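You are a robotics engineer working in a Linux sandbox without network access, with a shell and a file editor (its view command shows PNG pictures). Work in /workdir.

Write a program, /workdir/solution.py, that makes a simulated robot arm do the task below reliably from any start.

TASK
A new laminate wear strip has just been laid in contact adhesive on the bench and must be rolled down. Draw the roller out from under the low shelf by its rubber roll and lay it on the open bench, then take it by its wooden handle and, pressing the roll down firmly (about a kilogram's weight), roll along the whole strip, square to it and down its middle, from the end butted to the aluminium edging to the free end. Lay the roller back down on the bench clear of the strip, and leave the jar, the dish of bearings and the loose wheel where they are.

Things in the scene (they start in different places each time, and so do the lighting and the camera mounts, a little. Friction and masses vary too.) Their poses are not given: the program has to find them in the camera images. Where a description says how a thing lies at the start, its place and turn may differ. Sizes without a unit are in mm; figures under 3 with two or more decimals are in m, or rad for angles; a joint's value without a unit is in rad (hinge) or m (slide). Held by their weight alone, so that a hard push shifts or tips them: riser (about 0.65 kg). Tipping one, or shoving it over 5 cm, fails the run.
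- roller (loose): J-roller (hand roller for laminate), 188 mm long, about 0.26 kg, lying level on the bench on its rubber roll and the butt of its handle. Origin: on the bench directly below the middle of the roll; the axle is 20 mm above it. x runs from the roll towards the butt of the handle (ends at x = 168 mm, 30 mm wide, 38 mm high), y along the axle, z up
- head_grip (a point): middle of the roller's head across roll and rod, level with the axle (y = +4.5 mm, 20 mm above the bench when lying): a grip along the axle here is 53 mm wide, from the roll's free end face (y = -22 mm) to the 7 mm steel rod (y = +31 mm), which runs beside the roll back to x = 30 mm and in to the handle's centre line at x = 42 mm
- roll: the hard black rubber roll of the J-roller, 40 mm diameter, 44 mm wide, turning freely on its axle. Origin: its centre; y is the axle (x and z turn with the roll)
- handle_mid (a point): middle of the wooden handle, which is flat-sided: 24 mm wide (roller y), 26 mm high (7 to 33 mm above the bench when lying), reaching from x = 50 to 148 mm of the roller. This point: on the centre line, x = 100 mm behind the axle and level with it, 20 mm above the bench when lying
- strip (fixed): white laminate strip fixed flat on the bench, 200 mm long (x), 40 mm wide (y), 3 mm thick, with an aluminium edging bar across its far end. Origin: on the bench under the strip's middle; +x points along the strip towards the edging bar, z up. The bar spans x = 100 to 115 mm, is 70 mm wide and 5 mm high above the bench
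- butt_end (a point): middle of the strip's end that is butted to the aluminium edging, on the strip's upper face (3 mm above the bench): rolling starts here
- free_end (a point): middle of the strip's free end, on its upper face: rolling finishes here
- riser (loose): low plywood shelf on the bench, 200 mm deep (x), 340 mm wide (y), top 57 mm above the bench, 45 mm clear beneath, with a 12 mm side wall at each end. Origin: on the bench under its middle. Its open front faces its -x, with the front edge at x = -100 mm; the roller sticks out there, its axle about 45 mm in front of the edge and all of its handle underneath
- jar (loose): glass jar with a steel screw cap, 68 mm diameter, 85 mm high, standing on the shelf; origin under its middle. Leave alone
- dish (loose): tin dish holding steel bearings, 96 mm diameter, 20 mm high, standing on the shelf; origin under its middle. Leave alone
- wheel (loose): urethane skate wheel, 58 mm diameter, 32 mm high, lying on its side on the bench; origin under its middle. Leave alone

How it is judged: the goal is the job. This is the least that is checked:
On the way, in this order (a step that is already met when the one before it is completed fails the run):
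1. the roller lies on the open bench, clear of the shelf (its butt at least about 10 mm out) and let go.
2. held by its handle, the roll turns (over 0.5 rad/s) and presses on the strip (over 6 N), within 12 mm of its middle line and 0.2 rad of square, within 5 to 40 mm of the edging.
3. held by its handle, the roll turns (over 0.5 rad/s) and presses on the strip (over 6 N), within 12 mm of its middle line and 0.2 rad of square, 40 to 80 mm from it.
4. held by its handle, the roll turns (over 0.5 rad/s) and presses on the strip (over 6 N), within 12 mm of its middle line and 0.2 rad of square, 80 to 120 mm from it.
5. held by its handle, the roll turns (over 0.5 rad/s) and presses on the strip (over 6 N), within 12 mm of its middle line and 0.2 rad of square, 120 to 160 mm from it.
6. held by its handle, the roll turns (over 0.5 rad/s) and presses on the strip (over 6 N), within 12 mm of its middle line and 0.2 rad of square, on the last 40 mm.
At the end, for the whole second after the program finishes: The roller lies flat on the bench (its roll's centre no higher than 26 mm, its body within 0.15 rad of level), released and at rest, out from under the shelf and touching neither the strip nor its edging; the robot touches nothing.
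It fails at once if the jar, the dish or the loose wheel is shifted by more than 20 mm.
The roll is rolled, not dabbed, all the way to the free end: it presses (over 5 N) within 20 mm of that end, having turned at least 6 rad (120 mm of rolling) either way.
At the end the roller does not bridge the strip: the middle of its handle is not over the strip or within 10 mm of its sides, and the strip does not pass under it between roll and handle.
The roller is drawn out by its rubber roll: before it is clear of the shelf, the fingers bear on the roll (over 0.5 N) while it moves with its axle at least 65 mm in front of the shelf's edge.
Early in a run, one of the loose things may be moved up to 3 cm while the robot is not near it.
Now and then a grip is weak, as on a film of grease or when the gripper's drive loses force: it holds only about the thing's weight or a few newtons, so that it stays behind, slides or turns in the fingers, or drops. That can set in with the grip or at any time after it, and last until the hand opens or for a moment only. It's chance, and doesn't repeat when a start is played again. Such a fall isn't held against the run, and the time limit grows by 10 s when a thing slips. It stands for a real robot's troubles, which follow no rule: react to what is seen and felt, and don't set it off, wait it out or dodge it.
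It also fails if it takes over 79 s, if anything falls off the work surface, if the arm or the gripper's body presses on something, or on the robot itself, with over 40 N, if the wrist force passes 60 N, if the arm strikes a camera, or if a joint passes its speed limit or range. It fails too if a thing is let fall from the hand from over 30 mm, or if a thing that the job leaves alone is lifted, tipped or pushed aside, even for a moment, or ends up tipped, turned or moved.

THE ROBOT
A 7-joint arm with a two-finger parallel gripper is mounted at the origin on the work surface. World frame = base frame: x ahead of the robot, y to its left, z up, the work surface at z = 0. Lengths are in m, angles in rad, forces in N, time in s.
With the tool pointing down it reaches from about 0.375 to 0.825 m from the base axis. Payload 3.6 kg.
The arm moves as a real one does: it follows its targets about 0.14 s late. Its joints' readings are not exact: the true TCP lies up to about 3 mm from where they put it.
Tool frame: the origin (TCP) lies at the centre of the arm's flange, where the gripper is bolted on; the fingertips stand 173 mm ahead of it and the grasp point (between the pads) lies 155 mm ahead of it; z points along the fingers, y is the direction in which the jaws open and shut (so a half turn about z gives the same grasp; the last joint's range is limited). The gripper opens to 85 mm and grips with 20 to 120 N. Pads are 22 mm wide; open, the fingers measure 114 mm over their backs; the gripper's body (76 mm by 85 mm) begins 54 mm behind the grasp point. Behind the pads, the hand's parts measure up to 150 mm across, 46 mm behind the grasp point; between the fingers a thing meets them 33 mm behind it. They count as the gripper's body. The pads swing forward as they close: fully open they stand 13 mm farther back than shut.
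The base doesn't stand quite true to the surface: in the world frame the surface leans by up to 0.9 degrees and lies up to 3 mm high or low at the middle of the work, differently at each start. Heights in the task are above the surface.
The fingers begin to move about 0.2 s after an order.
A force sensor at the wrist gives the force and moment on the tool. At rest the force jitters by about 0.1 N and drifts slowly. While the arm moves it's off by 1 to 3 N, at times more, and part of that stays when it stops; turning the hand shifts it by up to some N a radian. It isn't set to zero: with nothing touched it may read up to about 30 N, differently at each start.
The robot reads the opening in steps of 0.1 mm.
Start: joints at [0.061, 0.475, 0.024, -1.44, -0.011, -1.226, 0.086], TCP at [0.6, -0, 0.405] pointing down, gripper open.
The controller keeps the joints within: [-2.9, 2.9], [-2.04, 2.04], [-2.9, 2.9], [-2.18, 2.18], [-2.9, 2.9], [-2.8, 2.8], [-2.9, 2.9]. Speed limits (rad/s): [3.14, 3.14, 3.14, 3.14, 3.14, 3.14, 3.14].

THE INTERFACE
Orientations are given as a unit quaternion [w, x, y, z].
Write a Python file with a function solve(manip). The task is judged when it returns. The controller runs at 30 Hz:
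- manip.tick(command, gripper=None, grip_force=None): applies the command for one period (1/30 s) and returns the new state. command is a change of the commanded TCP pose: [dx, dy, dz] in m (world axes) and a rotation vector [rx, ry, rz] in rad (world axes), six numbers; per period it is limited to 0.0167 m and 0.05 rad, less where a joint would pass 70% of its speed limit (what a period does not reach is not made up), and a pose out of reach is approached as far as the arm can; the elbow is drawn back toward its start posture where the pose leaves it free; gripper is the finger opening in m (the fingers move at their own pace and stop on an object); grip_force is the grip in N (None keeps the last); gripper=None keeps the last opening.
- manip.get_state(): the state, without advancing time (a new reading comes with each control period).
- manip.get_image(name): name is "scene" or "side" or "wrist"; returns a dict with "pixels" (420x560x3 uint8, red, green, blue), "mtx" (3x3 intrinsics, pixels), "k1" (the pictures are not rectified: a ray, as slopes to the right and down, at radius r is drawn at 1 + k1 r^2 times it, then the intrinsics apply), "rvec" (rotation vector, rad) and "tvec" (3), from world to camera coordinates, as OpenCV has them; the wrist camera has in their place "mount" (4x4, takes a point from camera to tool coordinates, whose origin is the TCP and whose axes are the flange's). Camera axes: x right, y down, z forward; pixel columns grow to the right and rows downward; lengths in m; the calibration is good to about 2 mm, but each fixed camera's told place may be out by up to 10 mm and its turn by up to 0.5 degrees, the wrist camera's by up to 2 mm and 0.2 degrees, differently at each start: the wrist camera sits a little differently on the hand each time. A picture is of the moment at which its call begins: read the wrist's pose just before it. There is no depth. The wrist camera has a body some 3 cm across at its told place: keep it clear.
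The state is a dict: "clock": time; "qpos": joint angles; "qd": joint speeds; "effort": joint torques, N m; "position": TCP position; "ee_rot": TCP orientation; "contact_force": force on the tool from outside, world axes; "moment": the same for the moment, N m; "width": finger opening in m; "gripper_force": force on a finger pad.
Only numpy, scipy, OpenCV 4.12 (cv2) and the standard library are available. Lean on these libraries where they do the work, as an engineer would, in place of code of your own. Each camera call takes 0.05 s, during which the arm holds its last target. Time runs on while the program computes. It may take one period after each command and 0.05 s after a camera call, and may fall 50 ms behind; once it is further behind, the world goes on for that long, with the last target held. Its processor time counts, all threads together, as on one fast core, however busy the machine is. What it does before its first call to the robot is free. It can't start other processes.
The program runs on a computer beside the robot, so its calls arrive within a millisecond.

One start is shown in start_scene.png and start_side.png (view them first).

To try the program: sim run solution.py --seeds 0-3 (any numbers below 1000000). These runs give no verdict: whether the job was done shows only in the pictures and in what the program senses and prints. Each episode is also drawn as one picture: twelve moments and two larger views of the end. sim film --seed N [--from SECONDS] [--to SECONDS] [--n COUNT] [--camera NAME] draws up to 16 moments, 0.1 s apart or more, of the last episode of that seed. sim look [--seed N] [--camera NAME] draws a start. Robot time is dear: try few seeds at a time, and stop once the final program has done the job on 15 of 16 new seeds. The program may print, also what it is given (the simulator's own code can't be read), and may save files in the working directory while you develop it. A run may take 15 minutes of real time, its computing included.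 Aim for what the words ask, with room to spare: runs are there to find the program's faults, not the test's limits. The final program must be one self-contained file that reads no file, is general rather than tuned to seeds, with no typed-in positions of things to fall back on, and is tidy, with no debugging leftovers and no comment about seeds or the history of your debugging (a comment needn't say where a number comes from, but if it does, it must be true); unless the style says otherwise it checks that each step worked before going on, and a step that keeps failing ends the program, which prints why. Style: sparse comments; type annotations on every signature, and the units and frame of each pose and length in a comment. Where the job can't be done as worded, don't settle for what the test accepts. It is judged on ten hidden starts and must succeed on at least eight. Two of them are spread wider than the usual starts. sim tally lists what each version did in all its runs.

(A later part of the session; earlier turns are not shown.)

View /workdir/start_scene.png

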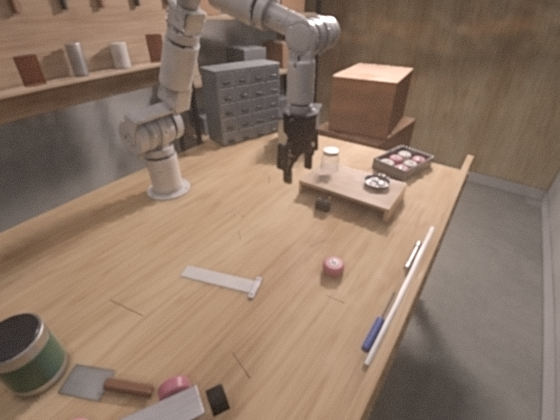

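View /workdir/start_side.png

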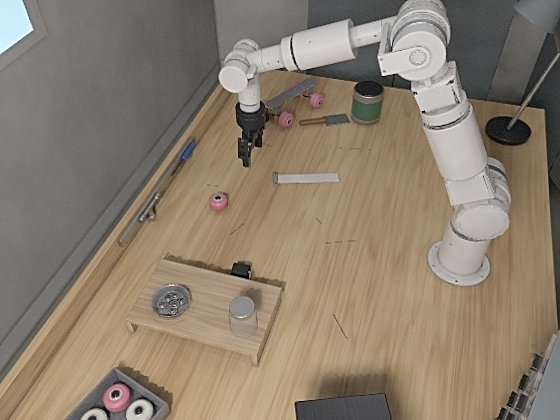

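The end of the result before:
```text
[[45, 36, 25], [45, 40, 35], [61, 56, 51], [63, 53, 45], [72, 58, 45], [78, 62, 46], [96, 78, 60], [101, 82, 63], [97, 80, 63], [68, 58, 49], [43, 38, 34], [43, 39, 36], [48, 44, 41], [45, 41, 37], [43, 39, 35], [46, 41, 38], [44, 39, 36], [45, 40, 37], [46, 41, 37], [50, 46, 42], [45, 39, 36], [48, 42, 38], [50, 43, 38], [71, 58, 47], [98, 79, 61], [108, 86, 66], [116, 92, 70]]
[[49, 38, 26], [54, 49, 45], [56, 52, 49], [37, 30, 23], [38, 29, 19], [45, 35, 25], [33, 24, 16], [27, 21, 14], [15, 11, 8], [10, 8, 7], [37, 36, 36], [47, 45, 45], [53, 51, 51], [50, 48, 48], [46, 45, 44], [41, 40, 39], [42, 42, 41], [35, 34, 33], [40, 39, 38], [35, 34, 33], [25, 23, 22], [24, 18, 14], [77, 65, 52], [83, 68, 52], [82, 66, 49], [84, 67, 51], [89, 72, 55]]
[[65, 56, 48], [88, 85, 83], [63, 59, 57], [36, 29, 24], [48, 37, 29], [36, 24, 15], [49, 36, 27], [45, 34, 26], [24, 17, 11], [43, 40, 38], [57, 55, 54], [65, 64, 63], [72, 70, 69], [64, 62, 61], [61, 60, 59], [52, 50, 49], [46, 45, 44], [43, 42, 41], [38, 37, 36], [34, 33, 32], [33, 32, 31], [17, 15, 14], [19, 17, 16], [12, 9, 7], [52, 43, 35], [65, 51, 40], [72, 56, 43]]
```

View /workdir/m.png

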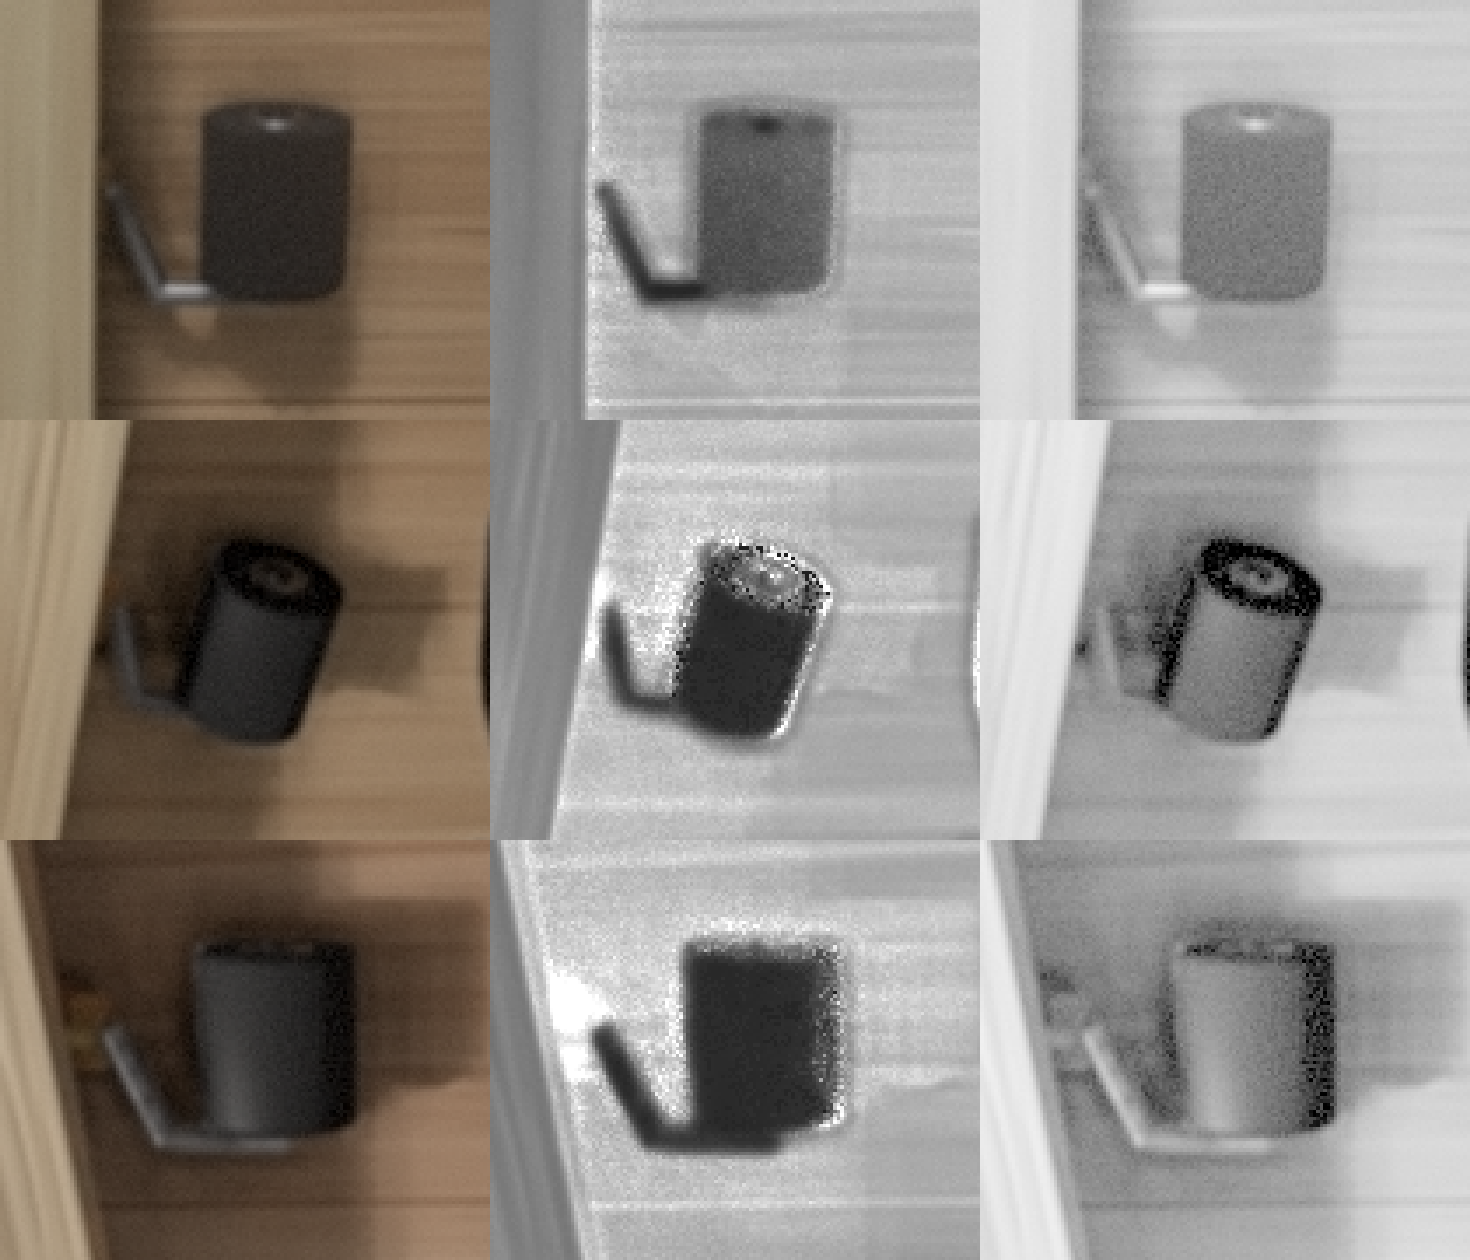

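```bash
cd /workdir; cat > solution.py <<'E'
"""Draw a J-roller from under a shelf, roll a laminate strip down with it and lay it aside.

Lengths are in m, angles in rad, forces in N. A pose is a 4x4 matrix, in the world frame
unless a comment names another.
Roller frame: origin at the roll's centre, x towards the butt, y along the axle, z up.
Strip frame: origin on the bench under its middle, x towards the edging, z up.
Tool frame: origin at the flange, z along the fingers, y across the jaws, camera on the +x side.
"""
from __future__ import annotations

from collections import deque
from dataclasses import dataclass
from itertools import product
from typing import Any, Callable, Sequence

import cv2
import numpy as np
from scipy.optimize import least_squares
from scipy.spatial.transform import Rotation

Array = np.ndarray
Vector = Sequence[float] | Array

RATE = 30.0  # Hz
REACH = (0.39, 0.80)  # m, of the flange from the base axis
GRASP_DEPTH = 0.155  # m, tool z of the grasp point
WIDE_OPEN = 0.085  # m
ROLL_RADIUS = 0.020  # m
ROLLER_LENGTH = 0.168  # m, axle to butt
HEAD_WIDTH = 0.053  # m
HANDLE_WIDTH = 0.024  # m
STRIP_END = 0.100  # m, strip x of the butted end; the free end is at minus this
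STRIP_TOP = 0.003  # m above the bench
WHEEL_RADIUS = 0.029  # m

DRAW_LENGTH = 0.200  # m along the roller's axis
DRAWN_ENOUGH = 0.170  # m; the butt leaves the shelf after about 0.123
HANDLE_GRIP_X = 0.070  # m, roller x: near the roll, so that pressing twists the grip little
ROLLING_TILT = 0.26  # rad, handle raised
ROLLING_SPEED = 0.040  # m/s
PRESS = 10.0  # N
ATTEMPTS = 4


class Failure(Exception):
    """The job cannot go on."""


class Setback(Exception):
    """A step went wrong in a way that a fresh grasp may mend."""


# ---------------------------------------------------------------- geometry

def pose(position: Vector = (0, 0, 0), yaw: float = 0.0, pitch: float = 0.0) -> Array:
    """Pose at position (m, parent frame), turned by yaw about z, then by pitch about its y."""
    result = np.eye(4)
    result[:3, :3] = Rotation.from_euler("ZY", [yaw, pitch]).as_matrix()
    result[:3, 3] = position
    return result


def rigid(position: Vector, rotation: Rotation) -> Array:
    """Pose from a position (m) and a rotation, both in the parent frame."""
    result = pose(position)
    result[:3, :3] = rotation.as_matrix()
    return result


def apply(frame: Array, points: Vector) -> Array:
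    """Points (m) given in frame, expressed in its parent."""
    return np.asarray(points) @ frame[:3, :3].T + frame[:3, 3]


def yaw_of(frame: Array) -> float:
    return float(np.arctan2(frame[1, 0], frame[0, 0]))


def raised(frame: Array, height: float) -> Array:
    """The pose shifted by height (m) along world z."""
    return pose((0, 0, height)) @ frame


def difference(start: Array, end: Array) -> Array:
    """Shift (m) and rotation vector (rad) from start to end, in world axes."""
    turn = Rotation.from_matrix(end[:3, :3] @ start[:3, :3].T)
    return np.r_[end[:3, 3] - start[:3, 3], turn.as_rotvec()]


def blend(start: Array, end: Array, share: float) -> Array:
    step = difference(start, end) * share
    turn = Rotation.from_rotvec(step[3:]) * Rotation.from_matrix(start[:3, :3])
    return rigid(start[:3, 3] + step[:3], turn)


def box(xs: Vector, ys: Vector, zs: Vector) -> Array:
    """Corners of a box from its limits (m)."""
    return np.array(list(product(xs, ys, zs)), float)


def cylinder(start: Vector, end: Vector, radius: float) -> Array:
    """Rim points of a level cylinder between two points (m)."""
    across = np.cross(np.subtract(end, start), (0, 0, 1))
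    angle = np.linspace(0, 2 * np.pi, 36, endpoint=False)[:, None]
    rim = radius * (np.cos(angle) * across / np.linalg.norm(across) + np.sin(angle) * (0, 0, 1))
    return np.vstack([rim + start, rim + end])


# Tool poses in the roller frame. At the head the hand leans away from the shelf.
HEAD_GRIP = pose((0, 0.0045, 0.003), pitch=np.pi - 0.30) @ pose((0, 0, -GRASP_DEPTH))
HANDLE_GRIP = pose((HANDLE_GRIP_X, 0, 0.003), pitch=np.pi) @ pose((0, 0, -GRASP_DEPTH))


# ---------------------------------------------------------------- vision

@dataclass(frozen=True)
class Part:
    points: Array  # m, in the thing's frame; their hull is the part
    cue: str  # the View map in which it stands out
    weight: float


@dataclass(frozen=True)
class Model:
    parts: tuple[Part, ...]
    height: float  # m, of its origin above the bench
    size: float  # m, radius about its origin that holds all parts and a border


ROLL = Part(cylinder((0, -0.022, 0), (0, 0.022, 0), ROLL_RADIUS), "black", 0.7)
ROLL_ONLY = Model((ROLL,), ROLL_RADIUS, 0.045)
ROLLER = Model((ROLL,
                Part(cylinder((0, 0.0275, 0), (0.030, 0.0275, 0), 0.0035), "grey", 0.15),
                Part(cylinder((0.030, 0.0275, 0), (0.042, 0, 0), 0.0035), "grey", 0.15)),
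               ROLL_RADIUS, 0.055)
STRIP = Model((Part(box((-STRIP_END, STRIP_END), (-0.020, 0.020), (0, STRIP_TOP)), "grey", 0.7),
               Part(box((STRIP_END, 0.115), (-0.035, 0.035), (0, 0.005)), "grey", 0.3)),
              0.0, 0.135)


class View:
    """One picture, its camera, and colour cues that run from 0 on bare wood to about 1."""

    def __init__(self, image: dict[str, Any], tool: Array, opening: float) -> None:
        """tool: world pose of the flange; opening: of the fingers, m."""
        self.matrix = np.asarray(image["mtx"], float)
        self.k1 = float(image["k1"])
        self.tool = tool
        self.free = np.ones(image["pixels"].shape[:2], np.uint8)
        if "mount" in image:
            self.from_world = np.linalg.inv(tool @ image["mount"])
            for side in (-1, 1):
                inner = side * (opening / 2 - 0.002)
                for finger in (box((-0.013, 0.013), (inner, inner + side * 0.018), (0.12, 0.174)),
                               box((-0.021, 0.021), (inner, side * 0.078), (0.09, 0.135))):
                    cv2.fillConvexPoly(self.free, hull(self.project(apply(tool, finger))), 0)
        else:
            self.from_world = rigid(image["tvec"], Rotation.from_rotvec(image["rvec"]))
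        pixels = cv2.GaussianBlur(image["pixels"].astype(np.float32), (0, 0), 0.7)
        red, green, blue = cv2.split(np.log(pixels + 20))
        warmth = red - blue
        wood = (warmth > np.percentile(warmth[::4, ::4], 50)) & (self.free > 0)
        grey = np.clip(1 - warmth / np.percentile(warmth[wood][::16], 30), 0, 1)
        dark = np.clip(np.median(green[wood][::16]) - green, -0.5, 1.0)
        self.maps = {"grey": grey,
                     "black": (grey * np.clip(1 + 3 * dark, 0, 1) + 0.5 * dark) / 1.3,
                     "pink": red + blue - 2 * green}

    def project(self, points: Array) -> Array:
        """Pixels of world points (m)."""
        local = apply(self.from_world, points)
        slope = local[..., :2] / np.maximum(local[..., 2:], 1e-3)
        squared = np.minimum((slope ** 2).sum(-1, keepdims=True), 2.0)
        return slope * (1 + self.k1 * squared) * np.diag(self.matrix)[:2] + self.matrix[:2, 2]

    def sample(self, cue: str, pixels: Array) -> tuple[Array, Array]:
        """A cue at a 2-D array of pixels, and where it is in the picture and not hidden."""
        pixels = pixels.astype(np.float32)
        return (cv2.remap(self.maps[cue], pixels, None, cv2.INTER_LINEAR),
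                cv2.remap(self.free, pixels, None, cv2.INTER_NEAREST) > 0)

    def plan(self, cue: str, points: Array) -> Array:
        """A cue as seen on a grid of world points (m), 0 where unseen."""
        values, seen = self.sample(cue, self.project(points))
        return values * seen


def hull(pixels: Array) -> Array:
    return cv2.convexHull(np.round(pixels).astype(np.int32))


def grid(centre: Vector, half: Vector, cell: float) -> Array:
    """Level grid of world points (m) about centre, with x along its columns and y down its rows."""
    xs, ys = (c + np.arange(-h, h, cell) for c, h in zip(centre, half))
    return np.stack(np.broadcast_arrays(xs[None], ys[:, None], centre[2]), -1)


def bench_grid(height: float, cell: float) -> Array:
    """Grid (m, world) over all of the bench in front of the arm."""
    return grid((0.55, 0.0, height), (0.42, 0.75), cell)


def match(view: View, model: Model, points: Array, yaws: Array) -> Array:
    """Contrast between the model's footprint and its border, for each yaw and grid point."""
    cell = points[0, 1, 0] - points[0, 0, 0]
    radius = int(model.size / cell)
    border = np.ones((2 * round(0.008 / cell) + 1,) * 2, np.uint8)
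    plans = {cue: view.plan(cue, points) for cue in {part.cue for part in model.parts}}
    scores = np.zeros((len(yaws), *points.shape[:2]), np.float32)
    for score, yaw in zip(scores, yaws):
        masks = np.zeros((len(model.parts), 2 * radius + 1, 2 * radius + 1), np.uint8)
        for mask, part in zip(masks, model.parts):
            corners = apply(pose(yaw=yaw), part.points)[:, :2] / cell + radius
            cv2.fillConvexPoly(mask, hull(corners), 1)
        kernels = dict.fromkeys(plans, 0.0)
        for mask, part in zip(masks, model.parts):
            ring = cv2.dilate(mask, border) > masks.max(0)
            kernels[part.cue] += part.weight * (mask / mask.sum() - ring / ring.sum())
        for cue, kernel in kernels.items():
            score += cv2.filter2D(plans[cue], -1, kernel.astype(np.float32))
    return scores


def candidates(views: Sequence[View], model: Model, yaws: Array) -> list[Array]:
    """Rough poses within reach on which the fixed cameras agree, best first."""
    points = bench_grid(model.height, 0.005)
    slack = np.ones((5, 5), np.uint8)
    each = np.array([[cv2.dilate(score, slack) for score in match(view, model, points, yaws)]
                     for view in views])
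    scores = each.min(0) + 0.3 * each.max(0)
    radius = np.linalg.norm(points[..., :2], axis=-1)
    best = cv2.GaussianBlur(scores.max(0), (0, 0), 1.0) * (radius > 0.33) * (radius < 0.83)
    found = []
    for _ in range(3):
        row, column = np.unravel_index(best.argmax(), best.shape)
        found.append(pose(points[row, column], yaws[scores[:, row, column].argmax()]))
        best[np.linalg.norm(points - points[row, column], axis=-1) < 0.09] = 0
    return found


def wheels(views: Sequence[View]) -> Array:
    """World xy (m) of every pink wheel, once for each camera that sees it."""
    points = bench_grid(0.02, 0.005)
    found = []
    for view in views:
        pink = (view.plan("pink", points) > 0.2).astype(np.uint8)
        _, _, stats, centres = cv2.connectedComponentsWithStats(pink)
        found += [points[round(row), round(column), :2]
                  for (column, row), area in zip(centres[1:], stats[1:, cv2.CC_STAT_AREA])
                  if area > 30]
    return np.reshape(found, (-1, 2))


def outline_edges(view: View, model: Model, frame: Array, reach: int) -> tuple[Array, ...]:
    """Points of the model's visible outline (m, its own frame), their outward normals, the edge
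    pixels found within reach pixels of them, and whether each of those is a clear edge."""
    drawn = [view.project(apply(frame, part.points)) for part in model.parts]
    offsets = np.arange(-reach - 2, reach + 2.1, 0.5)
    found = []
    for part, pixels in zip(model.parts, drawn):
        order = cv2.convexHull(pixels.astype(np.float32), returnPoints=False)[:, 0]
        order = np.r_[order, order[0]]
        sides = np.diff(pixels[order], axis=0)
        lengths = np.linalg.norm(sides, axis=1)
        run = np.r_[0, lengths.cumsum()]
        along = np.arange(0.5, run[-1], 3.0)
        points = np.column_stack([np.interp(along, run, c) for c in part.points[order].T])
        side = np.searchsorted(run, along) - 1
        normals = sides[side, ::-1] * (1, -1) / lengths[side, None]
        centres = view.project(apply(frame, points))
        lines = centres[:, None] + offsets[:, None] * normals[:, None]
        profiles, seen = view.sample(part.cue, lines)
        usable = seen.all(1)
        for other in drawn:
            if other is not pixels:
                polygon = hull(other)
                usable &= [cv2.pointPolygonTest(polygon, tuple(c), True) < -3 for c in centres]
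        drop = profiles[:, :-8] - profiles[:, 8:]
        edges = centres + offsets[4 + drop.argmax(1), None] * normals
        found.append([a[usable] for a in (points, normals, edges, drop.max(1) > 0.12)])
    return tuple(np.concatenate(column) for column in zip(*found))


def fit(views: Sequence[View], model: Model, guess: Array, spread: Vector,
        reaches: Sequence[int] = (10, 6, 3, 3)) -> Array | None:
    """World pose that lays the model's outline on the pictures' edges, or None if there is none.
    spread: how far guess may be off along (m) and about (rad) its own axes."""
    def moved(step: Array) -> Array:
        return guess @ rigid(step[:3] * spread[:3], Rotation.from_rotvec(step[3:] * spread[3:]))

    def misses(step: Array) -> Array:
        frame = moved(step)
        return np.concatenate([((view.project(apply(frame, points)) - edges) * normals).sum(1)
                               for view, (points, normals, edges, _) in zip(views, outlines)])

    def residuals(step: Array) -> Array:
        errors = misses(step)[clear]
        return np.r_[errors / (1 + (errors / (0.4 * reach)) ** 2) ** 0.35, 3 * step]

    step = np.zeros(6)
    for reach in reaches:
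        outlines = [outline_edges(view, model, moved(step), reach) for view in views]
        clear = np.concatenate([outline[3] for outline in outlines])
        if clear.sum() < 25:
            return None
        step = least_squares(residuals, step, method="lm", xtol=1e-3, ftol=1e-3).x
    support = np.mean(clear & (np.abs(misses(step)) < 2.0))
    return moved(step) if support > 0.55 else None


LYING = (0.02, 0.02, 0.008, 0.01, 0.01, 0.2)  # spread of a thing on the bench: m, then rad
HELD = (0.01, 0.003, 0.01, 0.02, 0.05, 0.02)  # spread of the roller in the hand: m, then rad


def detect(view: View, model: Model, near: Array, half: float, yaws: Array) -> Array | None:
    """World pose of a thing lying within half (m) of the pose near, at one of about these yaws."""
    points = grid((*near[:2, 3], model.height), (half + model.size,) * 2, model.size / 30)
    scores = match(view, model, points, yaws)
    index, row, column = np.unravel_index(scores.argmax(), scores.shape)
    if scores.max() < 0.2:
        return None
    return fit([view], model, pose(points[row, column], yaws[index]), LYING)


def turns(middle: float, half: float, step: float) -> Array:
    """Yaws (rad) to either side of middle."""
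    return middle + np.arange(-half, half, step)


# ---------------------------------------------------------------- the arm

class Arm:
    def __init__(self, manip: Any) -> None:
        self.manip = manip
        self.state = manip.get_state()
        self.target = self.tool  # world pose of the flange
        self.forces = deque([self.state["contact_force"]], maxlen=5)
        self.zero = np.zeros(3)  # N, world axes: the reading when nothing is touched
        self.holding: float | None = None  # m, the opening that the held thing should keep
        self.tare()

    @property
    def tool(self) -> Array:
        """Measured world pose of the flange."""
        turn = Rotation.from_quat(np.roll(self.state["ee_rot"], -1))
        return rigid(self.state["position"], turn)

    @property
    def force(self) -> Array:
        """Force on the tool (N, world axes) since the last tare."""
        return self.state["contact_force"] - self.zero

    def tare(self) -> None:
        self.zero = np.mean(self.forces, axis=0)

    def tick(self, step: Vector = (0,) * 6, opening: float | None = None,
             grip: float | None = None) -> None:
        self.state = self.manip.tick(list(step), gripper=opening, grip_force=grip)
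        self.forces.append(self.state["contact_force"])
        if self.holding and abs(self.state["width"] - self.holding) > 0.005:
            self.holding = None
            raise Setback("the roller slipped in the fingers")

    def step_to(self, target: Array) -> None:
        step = difference(self.target, target)
        self.target = target
        self.tick(step)

    def wait(self, seconds: float) -> None:
        for _ in range(round(seconds * RATE)):
            self.tick()

    def follow(self, path: Callable[[float], Array], seconds: float, limit: float = 25.0) -> None:
        """Run smoothly through the flange poses path(0..1); back off if the force passes limit."""
        count = int(np.ceil(seconds * RATE))
        trail = [self.target]
        for share in (1 - np.cos(np.linspace(0, np.pi, count + 1)[1:])) / 2:
            trail.append(path(share))
            self.step_to(trail[-1])
            if np.linalg.norm(self.force) > limit:
                for earlier in trail[-3:-12:-2]:
                    self.step_to(earlier)
                raise Setback("the hand met something on its way")

    def move(self, goal: Array, speed: float = 0.25, limit: float = 25.0) -> None:
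        """Go straight to a flange pose at a mean speed (m/s)."""
        start = self.target
        step = difference(start, goal)
        seconds = max(np.linalg.norm(step[:3]) / speed, np.linalg.norm(step[3:]) / 0.85, 0.4)
        self.follow(lambda share: blend(start, goal, share), seconds, limit)

    def settle(self) -> None:
        """Come to rest, and make up for what the controller left of the way to the target."""
        for _ in range(4):
            self.wait(0.3)
            error = difference(self.tool, self.target)
            size = max(np.linalg.norm(error[:3]) / 0.002, np.linalg.norm(error[3:]) / 0.008)
            if size < 1:
                break
            count = int(size / 2) + 1
            for _ in range(count):
                self.tick(error / count)
        else:
            if size > 3:
                self.target = self.tool
                raise Setback("the arm cannot reach the pose it needs")
        self.tare()

    def descend(self, depth: float, touch: float, speed: float = 0.015) -> bool:
        """Go down by up to depth (m) at speed (m/s); true if stopped by an upward force touch."""
        for _ in range(int(depth / speed * RATE)):
            self.step_to(raised(self.target, -speed / RATE))
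            if self.force[2] > touch:
                self.step_to(raised(self.target, 0.12 * speed))
                return True
        return False

    def fingers(self, opening: float, grip: float | None = None) -> None:
        """Order an opening (m) and wait until the fingers stand still."""
        self.holding = None
        self.tick(opening=opening, grip=grip)
        self.wait(0.27)
        widths = deque(maxlen=4)
        for _ in range(60):
            self.tick()
            widths.append(self.state["width"])
            if len(widths) == 4 and np.ptp(widths) < 0.0004:
                return

    def grasp(self, width: float, grip: float) -> None:
        """Close on a thing of this width (m)."""
        self.fingers(0.0, grip)
        if abs(self.state["width"] - width) > 0.004:
            raise Setback(f"the fingers closed to {self.state['width'] * 1000:.0f} mm, "
                          f"not {width * 1000:.0f} mm")
        self.holding = self.state["width"]

    def look(self, camera: str = "wrist") -> View:
        self.state = self.manip.get_state()
        return View(self.manip.get_image(camera), self.tool, self.state["width"])


# ---------------------------------------------------------------- the job

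def within_reach(tool: Array) -> Array:
    """The flange pose, shifted radially into the arm's reach if need be."""
    radius = np.linalg.norm(tool[:2, 3])
    return pose((*tool[:2, 3] * (np.clip(radius, *REACH) / radius - 1), 0)) @ tool


def overhead(thing: Array, yaw: float, height: float) -> Array:
    """Flange pose, at this height (m) and yaw, from which the wrist camera looks down on thing."""
    return within_reach(pose((*thing[:2, 3], height), yaw + np.pi, np.pi) @ pose((-0.03, 0, 0)))


class Job:
    def __init__(self, manip: Any) -> None:
        self.arm = Arm(manip)
        self.strip = np.eye(4)  # world pose
        self.roller = np.eye(4)  # world pose, as last seen or carried
        self.start = np.eye(4)  # world pose of the roller under the shelf
        self.rest = np.eye(4)  # world pose of the roller's place on the open bench
        self.grip = HANDLE_GRIP  # tool pose in the roller frame
        self.wheels = np.zeros((0, 2))  # m, world xy

    def run(self) -> None:
        self.find_strip(self.fixed_views())
        self.find_roller(self.fixed_views())
        self.start = self.roller
        self.draw_out()
        self.roll_and_lay_aside()

    def fixed_views(self) -> list[View]:
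        return [self.arm.look("scene"), self.arm.look("side")]

    def view_from(self, tool: Array) -> View:
        self.arm.move(tool)
        self.arm.settle()
        return self.arm.look()

    def find_strip(self, views: Sequence[View]) -> None:
        for rough in candidates(views, STRIP, turns(0, np.pi / 2, 0.16)):
            view = self.view_from(overhead(rough, yaw_of(rough), 0.38))
            yaws = turns(yaw_of(rough), 0.35, 0.05)
            found = detect(view, STRIP, rough, 0.06, np.r_[yaws, yaws + np.pi])
            if found is not None:
                self.strip = found
                return
        raise Failure("the strip was not found")

    def find_roller(self, views: Sequence[View]) -> None:
        for rough in candidates(views, ROLL_ONLY, turns(0, np.pi / 2, np.pi / 4)):
            # The shelf opens towards the free bench, where the strip is.
            outwards = self.strip[:2, 3] - rough[:2, 3]
            view = self.view_from(overhead(rough, np.arctan2(outwards[1], outwards[0]), 0.36))
            found = detect(view, ROLLER, rough, 0.06, turns(0, np.pi, 0.13))
            if found is not None:
                self.roller = found
                return
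        raise Failure("the roller was not found")

    def find_roller_again(self) -> None:
        """Look for the roller where it was let go, then farther around."""
        last = self.roller
        yaw = yaw_of(last)
        self.arm.tick(opening=WIDE_OPEN)
        above = pose((*last[:2, 3], ROLL_RADIUS), yaw) @ HANDLE_GRIP
        for tool, half, swing in ((within_reach(raised(above, 0.11)), 0.04, 0.4),
                                  (overhead(last, yaw + np.pi, 0.42), 0.18, 1.6)):
            found = detect(self.view_from(tool), ROLLER, last, half, turns(yaw, swing, 0.1))
            if found is not None:
                self.roller = found
                return
        raise Failure("the roller was lost from sight")

    def approach(self, grip: Array, opening: float) -> None:
        """Bring the fingers round the roller (grip: tool pose in its frame) after a close look."""
        arm = self.arm
        back = pose((0, 0, -0.075))
        view = self.view_from(self.roller @ grip @ back)
        found = detect(view, ROLLER, self.roller, 0.04, turns(yaw_of(self.roller), 0.3, 0.1))
        if found is None:
            raise Setback("the roller is not where it was seen")
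        self.roller = pose(found[:3, 3], yaw_of(found))
        arm.tick(opening=opening)
        arm.move(self.roller @ grip @ pose((0, 0, -0.045)), 0.12)
        arm.move(self.roller @ grip, 0.06, limit=8.0)
        arm.settle()

    def let_go(self, opening: float) -> None:
        """Open the fingers to opening (m) and withdraw them along their length."""
        self.arm.fingers(opening)
        self.arm.move(self.arm.target @ pose((0, 0, -0.055)), 0.12, limit=40.0)

    def drawn(self, roller: Array) -> float:
        """How far (m) the end of the roller nearest the shelf has come out from its start."""
        ends = apply(np.linalg.inv(self.start) @ roller, [(0, 0, 0), (ROLLER_LENGTH, 0, 0)])
        return ROLLER_LENGTH - ends[:, 0].max()

    def wheel_gap(self, roller: Array) -> float:
        """Distance (m) from the roller's centre line to the rim of the nearest wheel."""
        line = apply(roller, np.linspace((0, 0, 0), (ROLLER_LENGTH, 0, 0), 8))[:, :2]
        return np.linalg.norm(line[:, None] - self.wheels, axis=-1).min(initial=1) - WHEEL_RADIUS

    def strip_gap(self, roller: Array) -> float:
        """Distance (m) from the roller's centre line to a box round the strip and its edging."""
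        line = np.linspace((0, 0, 0), (ROLLER_LENGTH, 0, 0), 18)
        local = apply(np.linalg.inv(self.strip) @ roller, line)[:, :2]
        outside = np.maximum(np.abs(local) - (0.115, 0.035), 0)
        return np.linalg.norm(outside, axis=1).min()

    def draw_path(self) -> Callable[[float], Array]:
        """Roller poses for 0..1 of the draw. If need be the head swerves round what is in its
        way, while the butt keeps to its own track and so away from the shelf's walls."""
        begin = self.roller
        length = max(DRAW_LENGTH - self.drawn(begin), 0.01)

        def path(swerve: float, share: float) -> Array:
            aside = swerve * share
            return begin @ pose((-length * share, aside, 0), -np.arcsin(aside / ROLLER_LENGTH))

        def merit(swerve: float) -> float:
            poses = [path(swerve, share) for share in np.linspace(0.3, 1, 6)]
            radii = [np.linalg.norm((poses[-1] @ grip)[:2, 3]) for grip in (HEAD_GRIP, HANDLE_GRIP)]
            room = min(min(self.wheel_gap(p) for p in poses) - 0.095,
                       self.strip_gap(poses[-1]) - 0.06, min(radii) - REACH[0], 0.0)
            return room - 0.05 * abs(swerve)

        best = max(np.linspace(-0.4, 0.4, 17) * length, key=merit)
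        return lambda share: path(best, share)

    def draw(self) -> None:
        arm = self.arm
        self.approach(HEAD_GRIP, WIDE_OPEN)
        self.wheels = wheels(self.fixed_views())
        path = self.draw_path()
        arm.grasp(HEAD_WIDTH, 50.0)
        grip = np.linalg.inv(self.roller) @ arm.target

        def lifted(share: float) -> Array:
            # The roll just clears the bench; the butt has only 7 mm to spare under the shelf.
            self.roller = path(share)
            height = np.interp(share, (0, 0.04, 0.7, 1), (0, 0.003, 0.003, 0.006))
            return raised(self.roller @ grip, height)

        arm.follow(lifted, 2.6, limit=15.0)
        arm.settle()
        if not arm.descend(0.014, 3.0):
            raise Setback("the roller did not meet the bench")

    def draw_out(self) -> None:
        for attempt in range(ATTEMPTS):
            try:
                self.draw()
            except Setback as setback:
                print(f"drawing out: {setback}")
            self.let_go(WIDE_OPEN)
            self.find_roller_again()
            if self.drawn(self.roller) > DRAWN_ENOUGH:
                self.rest = self.roller
                return
        raise Failure(f"the roller is still not clear of the shelf after {attempt + 1} tries")

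    def check_grip(self) -> None:
        """See where the roll sits in the hand."""
        view = self.arm.look()
        found = fit([view], ROLLER, view.tool @ np.linalg.inv(HANDLE_GRIP), HELD, (24, 12, 6, 4))
        if found is None:
            raise Setback("the roll is not in its place before the fingers")
        offset = (HANDLE_GRIP @ np.linalg.inv(view.tool) @ found)[:3, 3]
        if np.linalg.norm(offset) > 0.012:
            raise Setback("the roller has shifted in the hand")
        self.grip = pose(-offset) @ HANDLE_GRIP

    def carry(self, goal: Array) -> None:
        """Carry the roller to just above goal (its world pose), as low as the wheel allows."""
        arm = self.arm
        begin = arm.target @ np.linalg.inv(self.grip)
        gap = min(self.wheel_gap(blend(begin, goal, share)) for share in np.linspace(0, 1, 12))
        height = 0.016 if gap > 0.06 else 0.05
        arm.move(raised(arm.target, height), 0.05)
        step = difference(begin, goal)

        def path(share: float) -> Array:
            self.roller = raised(blend(begin, goal, share), height)
            return self.roller @ self.grip

        arm.follow(path, max(np.linalg.norm(step[:3]) / 0.16, np.linalg.norm(step[3:]) / 0.75, 0.4))
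        arm.move(raised(goal, 0.009) @ self.grip, 0.05)
        arm.settle()

    def on_strip(self, x: float) -> Array:
        """World pose of the roller with its roll at strip x (m) and its handle leading."""
        return self.strip @ pose((x, 0, STRIP_TOP + ROLL_RADIUS), np.pi, -ROLLING_TILT)

    def roll(self) -> None:
        """One pass under force control, from the edging to the free end."""
        arm = self.arm
        # The roll meets the edging, which stands 2 mm proud, when its axle is 9 mm from it.
        x = STRIP_END - 0.011
        self.carry(self.on_strip(x))
        self.check_grip()
        arm.move(raised(self.on_strip(x), 0.007) @ self.grip)
        arm.tare()
        if not arm.descend(0.018, 2.5, 0.012):
            raise Setback("the roll did not meet the strip")
        touched = height = difference(self.on_strip(x) @ self.grip, arm.target)[2]
        speed, firm, light, dwell = 0.0, 0, 0, 0
        for _ in range(int(12 * RATE)):
            force = arm.force[2]
            height -= np.clip(0.00002 * (PRESS - force), -0.0005, 0.0005)
            firm += force > 0.9 * PRESS
            if firm > 5:
                light = light + 1 if force < 0.65 * PRESS else 0
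                speed = min(speed + 0.004, ROLLING_SPEED, 0.006 + 4 * (x + STRIP_END))
                x = max(x - speed / RATE, -STRIP_END)
                dwell += x == -STRIP_END
            if light > 3 or touched - height > 0.012:
                raise Setback("the roller gave way under the pressure")
            if np.linalg.norm(arm.force) > 30:
                raise Setback("the roller is jammed")
            self.roller = raised(self.on_strip(x), height)
            arm.step_to(self.roller @ self.grip)
            if dwell > 6:
                self.check_grip()
                return
        raise Setback("the pressure did not build up")

    def set_down(self) -> None:
        """Lay the roller flat where it now is; a light grip lets it level itself on the bench."""
        arm = self.arm
        if abs(arm.state["width"] - HANDLE_WIDTH) < 0.005:
            arm.holding = None
            arm.tick(grip=20.0)
            here = arm.target @ np.linalg.inv(self.grip)
            self.roller = pose(here[:3, 3], yaw_of(here))
            level = pose((*here[:2, 3], max(here[2, 3], self.strip[2, 3] + 0.03)), yaw_of(here))
            if np.abs(difference(here, level)).max() > 0.02:
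                arm.move(level @ self.grip, 0.05, limit=40.0)
                arm.wait(0.2)
            arm.descend(level[2, 3] - ROLL_RADIUS + 0.012, 7.0)
        self.let_go(0.06)

    def laid_aside(self) -> bool:
        flat = abs(self.roller[2, 3] - self.rest[2, 3]) < 0.008
        return flat and self.strip_gap(self.roller) > 0.035 and self.drawn(self.roller) > 0.15

    def roll_and_lay_aside(self) -> None:
        rolled = False
        for _ in range(ATTEMPTS):
            try:
                self.grip = HANDLE_GRIP
                self.approach(HANDLE_GRIP, 0.06)
                self.arm.grasp(HANDLE_WIDTH, 120.0)
                if not rolled:
                    self.roll()
                    rolled = True
                self.carry(pose(self.rest[:3, 3], yaw_of(self.rest)))
            except Setback as setback:
                print(f"{'laying aside' if rolled else 'rolling'}: {setback}")
            self.set_down()
            self.find_roller_again()
            if rolled and self.laid_aside():
                return
        raise Failure(f"the {'roller is not laid aside' if rolled else 'strip is not rolled'} "
                      f"after {ATTEMPTS} tries")


def solve(manip: Any) -> None:
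    cv2.setNumThreads(1)
    try:
        Job(manip).run()
    except (Failure, Setback) as reason:
        print(f"stopped: {reason}")
    else:
        print("the strip is rolled and the roller laid aside")
E
cat > off.py <<'E'
import solution as S, pickle, glob, numpy as np, time, cv2
from scipy.spatial.transform import Rotation as Rot
cv2.setNumThreads(1)
np.set_printoptions(precision=3,suppress=True)
def V(r):
    n,s,im=r; return S.View(im,S.rigid(s['position'],Rot.from_quat(np.roll(s['ee_rot'],-1))),s['width'])
def P(T): return None if T is None else np.r_[T[:3,3],S.yaw_of(T)]
if __name__=='__main__':
  for f in sorted(glob.glob('d/cap*'))+sorted(glob.glob('d/st*')):
    r=pickle.load(open(f,'rb')); t=time.time(); vs=[V(r[0]),V(r[1])]; t0=time.time()
    a=S.candidates(vs,S.STRIP,S.turns(0,np.pi/2,.16)); t1=time.time()
    b=S.candidates(vs,S.ROLL_ONLY,S.turns(0,np.pi/2,np.pi/4)); t2=time.time()
    print(P(a[0]),P(b[0]),S.wheels(vs).round(2).tolist(),np.array([t0-t,t1-t0,t2-t1]))
    if len(r)>3:
        vs=[V(r[7]),V(r[8])]; print('  later',[P(c) for c in S.candidates(vs,S.ROLL_ONLY,S.turns(0,np.pi/2,np.pi/4))])
        y=S.turns(S.yaw_of(a[0]),.35,.05);t=time.time()
        print('  ',P(S.detect(V(r[6]),S.STRIP,a[0],.06,np.r_[y,y+np.pi])),P(S.detect(V(r[3]),S.ROLLER,b[0],.06,S.turns(0,np.pi,.13))),time.time()-t)
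E
python3 off.py
python3 -c "
import cv2,numpy as np,pickle,glob
cv2.imwrite('m.png',np.hstack([pickle.load(open(f,'rb'))[7][2]['pixels'][...,::-1] for f in sorted(glob.glob('d/cap*'))]))"
```

View /workdir/m.png

```text
[ 0.525 -0.27   0.     0.349] [0.5   0.16  0.02  0.785] [[0.56, -0.62], [0.64, -0.47], [0.9, -0.15], [0.78, 0.02], [0.67, 0.72], [0.58, -0.64], [0.66, -0.49], [0.91, -0.2], [0.76, 0.05], [0.71, 0.64]] [0.012 0.113 0.023]
  later [array([0.5  , 0.16 , 0.02 , 0.785]), array([ 0.475, -0.565,  0.02 , -0.785]), array([ 0.39 , -0.595,  0.02 , -1.571])]
   [ 0.524 -0.267  0.004  0.319] [0.5   0.161 0.013 1.551] 0.14554452896118164
[ 0.535 -0.255  0.    -0.291] [0.39  0.19  0.02  0.785] [[0.56, -0.62], [0.74, -0.51], [0.64, -0.47], [0.89, -0.15], [0.73, 0.07], [0.67, 0.74], [0.7, -0.69], [0.6, -0.61], [0.77, -0.53], [0.67, -0.47], [0.94, -0.2], [0.74, 0.1], [0.73, 0.65]] [0.006 0.101 0.022]
  later [array([0.39 , 0.19 , 0.02 , 0.785]), array([ 0.42 , -0.585,  0.02 ,  0.785]), array([ 0.22 , -0.64 ,  0.02 , -1.571])]
   [ 0.534 -0.271 -0.002 -0.281] None 0.1346583366394043
[ 0.515 -0.15   0.    -0.291] [0.54  0.265 0.02  0.785] [[0.55, -0.63], [0.63, -0.47], [0.89, -0.15], [0.69, 0.02], [0.57, -0.62], [0.65, -0.47], [0.91, -0.2], [0.68, 0.04], [0.7, 0.65]] [0.005 0.105 0.023]
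  later [array([ 0.705, -0.435,  0.02 ,  0.785]), array([0.54 , 0.265, 0.02 , 0.785]), array([ 0.405, -0.615,  0.02 ,  0.785])]
   [ 0.526 -0.158  0.004 -0.334] [0.548 0.249 0.018 1.533] 0.14668822288513184
[ 0.545 -0.205  0.     0.029] [0.445 0.27  0.02  0.785] [[0.56, -0.62], [0.74, -0.51], [0.64, -0.47], [0.9, -0.15], [0.73, 0.08], [0.66, 0.72], [0.58, -0.66], [0.77, -0.57], [0.66, -0.51], [0.93, -0.23], [0.73, 0.1], [0.71, 0.64]] [0.005 0.106 0.024]
[ 0.53  -0.26   0.    -0.131] [0.445 0.135 0.02  0.785] [[0.57, -0.63], [0.64, -0.47], [0.9, -0.15], [0.76, -0.0], [0.67, 0.72], [0.58, -0.62], [0.76, -0.53], [0.66, -0.48], [0.93, -0.2], [0.76, 0.02], [0.72, 0.64]] [0.006 0.105 0.023]
[ 0.485 -0.285  0.    -0.131] [ 0.47  -0.57   0.02   0.785] [[0.56, -0.62], [0.64, -0.47], [0.9, -0.15], [0.71, 0.04], [0.66, 0.73], [0.58, -0.65], [0.66, -0.49], [0.93, -0.22], [0.71, 0.05], [0.72, 0.64]] [0.006 0.104 0.023]
[ 0.54  -0.175  0.    -0.291] [ 0.48  -0.555  0.02   0.785] [[0.55, -0.62], [0.63, -0.47], [0.89, -0.15], [0.72, 0.1], [0.66, 0.73], [0.58, -0.63], [0.66, -0.48], [0.92, -0.2], [0.71, 0.12], [0.71, 0.64]] [0.006 0.107 0.024]
[ 0.535 -0.25   0.     0.189] [ 0.485 -0.57   0.02   0.785] [[0.57, -0.63], [0.65, -0.47], [0.9, -0.16], [0.76, -0.04], [0.69, 0.7], [0.58, -0.67], [0.66, -0.51], [0.92, -0.23], [0.73, -0.02], [0.7, 0.63]] [0.007 0.107 0.023]
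[ 0.495 -0.295  0.    -0.131] [0.52  0.23  0.02  0.785] [[0.56, -0.62], [0.63, -0.47], [0.89, -0.14], [0.69, -0.01], [0.59, -0.63], [0.77, -0.54], [0.67, -0.48], [0.93, -0.21], [0.69, 0.01], [0.71, 0.65]] [0.006 0.104 0.023]
[ 0.465 -0.3    0.    -0.291] [ 0.41  -0.59   0.02   0.785] [[0.56, -0.62], [0.64, -0.46], [0.9, -0.14], [0.73, 0.06], [0.68, 0.74], [0.58, -0.61], [0.66, -0.46], [0.91, -0.18], [0.72, 0.09], [0.71, 0.66]] [0.006 0.104 0.023]
[ 0.475 -0.26   0.     0.189] [0.53  0.325 0.02  0.785] [[0.55, -0.61], [0.63, -0.47], [0.89, -0.15], [0.74, 0.03], [0.67, 0.73], [0.58, -0.6], [0.66, -0.45], [0.91, -0.18], [0.73, 0.08], [0.7, 0.66]] [0.006 0.105 0.023]
[ 0.53  -0.3    0.    -0.291] [ 0.49  -0.565  0.02   0.785] [[0.55, -0.63], [0.63, -0.48], [0.89, -0.16], [0.74, -0.03], [0.65, 0.71], [0.6, -0.65], [0.68, -0.5], [0.94, -0.21], [0.75, -0.01], [0.72, 0.65]] [0.006 0.106 0.023]
[ 0.575 -0.14   0.    -0.131] [ 0.475 -0.57   0.02   0.785] [[0.56, -0.62], [0.64, -0.47], [0.9, -0.16], [0.73, 0.04], [0.68, 0.7], [0.6, -0.65], [0.68, -0.5], [0.93, -0.22], [0.72, 0.07], [0.71, 0.65]] [0.006 0.107 0.023]
[ 0.605 -0.12   0.     0.189] [ 0.475 -0.57   0.02   0.785] [[0.55, -0.62], [0.73, -0.51], [0.63, -0.46], [0.76, 0.07], [0.66, 0.73], [0.6, -0.66], [0.77, -0.55], [0.68, -0.5], [0.93, -0.21], [0.77, 0.08], [0.72, 0.64]] [0.006 0.107 0.023]
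[ 0.57  -0.125  0.    -0.131] [0.405 0.315 0.02  0.785] [[0.55, -0.62], [0.63, -0.47], [0.72, 0.09], [0.67, 0.72], [0.58, -0.64], [0.65, -0.49], [0.71, 0.12], [0.71, 0.64]] [0.006 0.107 0.023]
[ 0.47  -0.22   0.    -0.291] [0.475 0.175 0.02  0.785] [[0.56, -0.62], [0.64, -0.47], [0.9, -0.15], [0.71, 0.05], [0.67, 0.73], [0.57, -0.62], [0.65, -0.47], [0.91, -0.2], [0.69, 0.08], [0.71, 0.64]] [0.007 0.108 0.024]
[ 0.56  -0.27   0.    -0.131] [0.5   0.25  0.02  0.785] [[0.56, -0.61], [0.64, -0.46], [0.9, -0.15], [0.78, 0.03], [0.68, 0.72], [0.6, -0.68], [0.68, -0.52], [0.94, -0.23], [0.79, 0.03], [0.72, 0.63]] [0.006 0.109 0.023]
[ 0.51  -0.145  0.    -0.131] [0.49  0.21  0.02  0.785] [[0.57, -0.62], [0.64, -0.47], [0.7, 0.04], [0.67, 0.73], [0.58, -0.65], [0.76, -0.55], [0.66, -0.5], [0.93, -0.22], [0.69, 0.05], [0.71, 0.64]] [0.006 0.108 0.023]
[ 0.41  -0.305  0.    -0.291] [0.62  0.3   0.02  0.785] [[0.56, -0.62], [0.64, -0.47], [0.9, -0.14], [0.74, 0.04], [0.68, 0.73], [0.58, -0.62], [0.76, -0.52], [0.66, -0.47], [0.73, 0.07], [0.72, 0.65]] [0.006 0.107 0.024]
```

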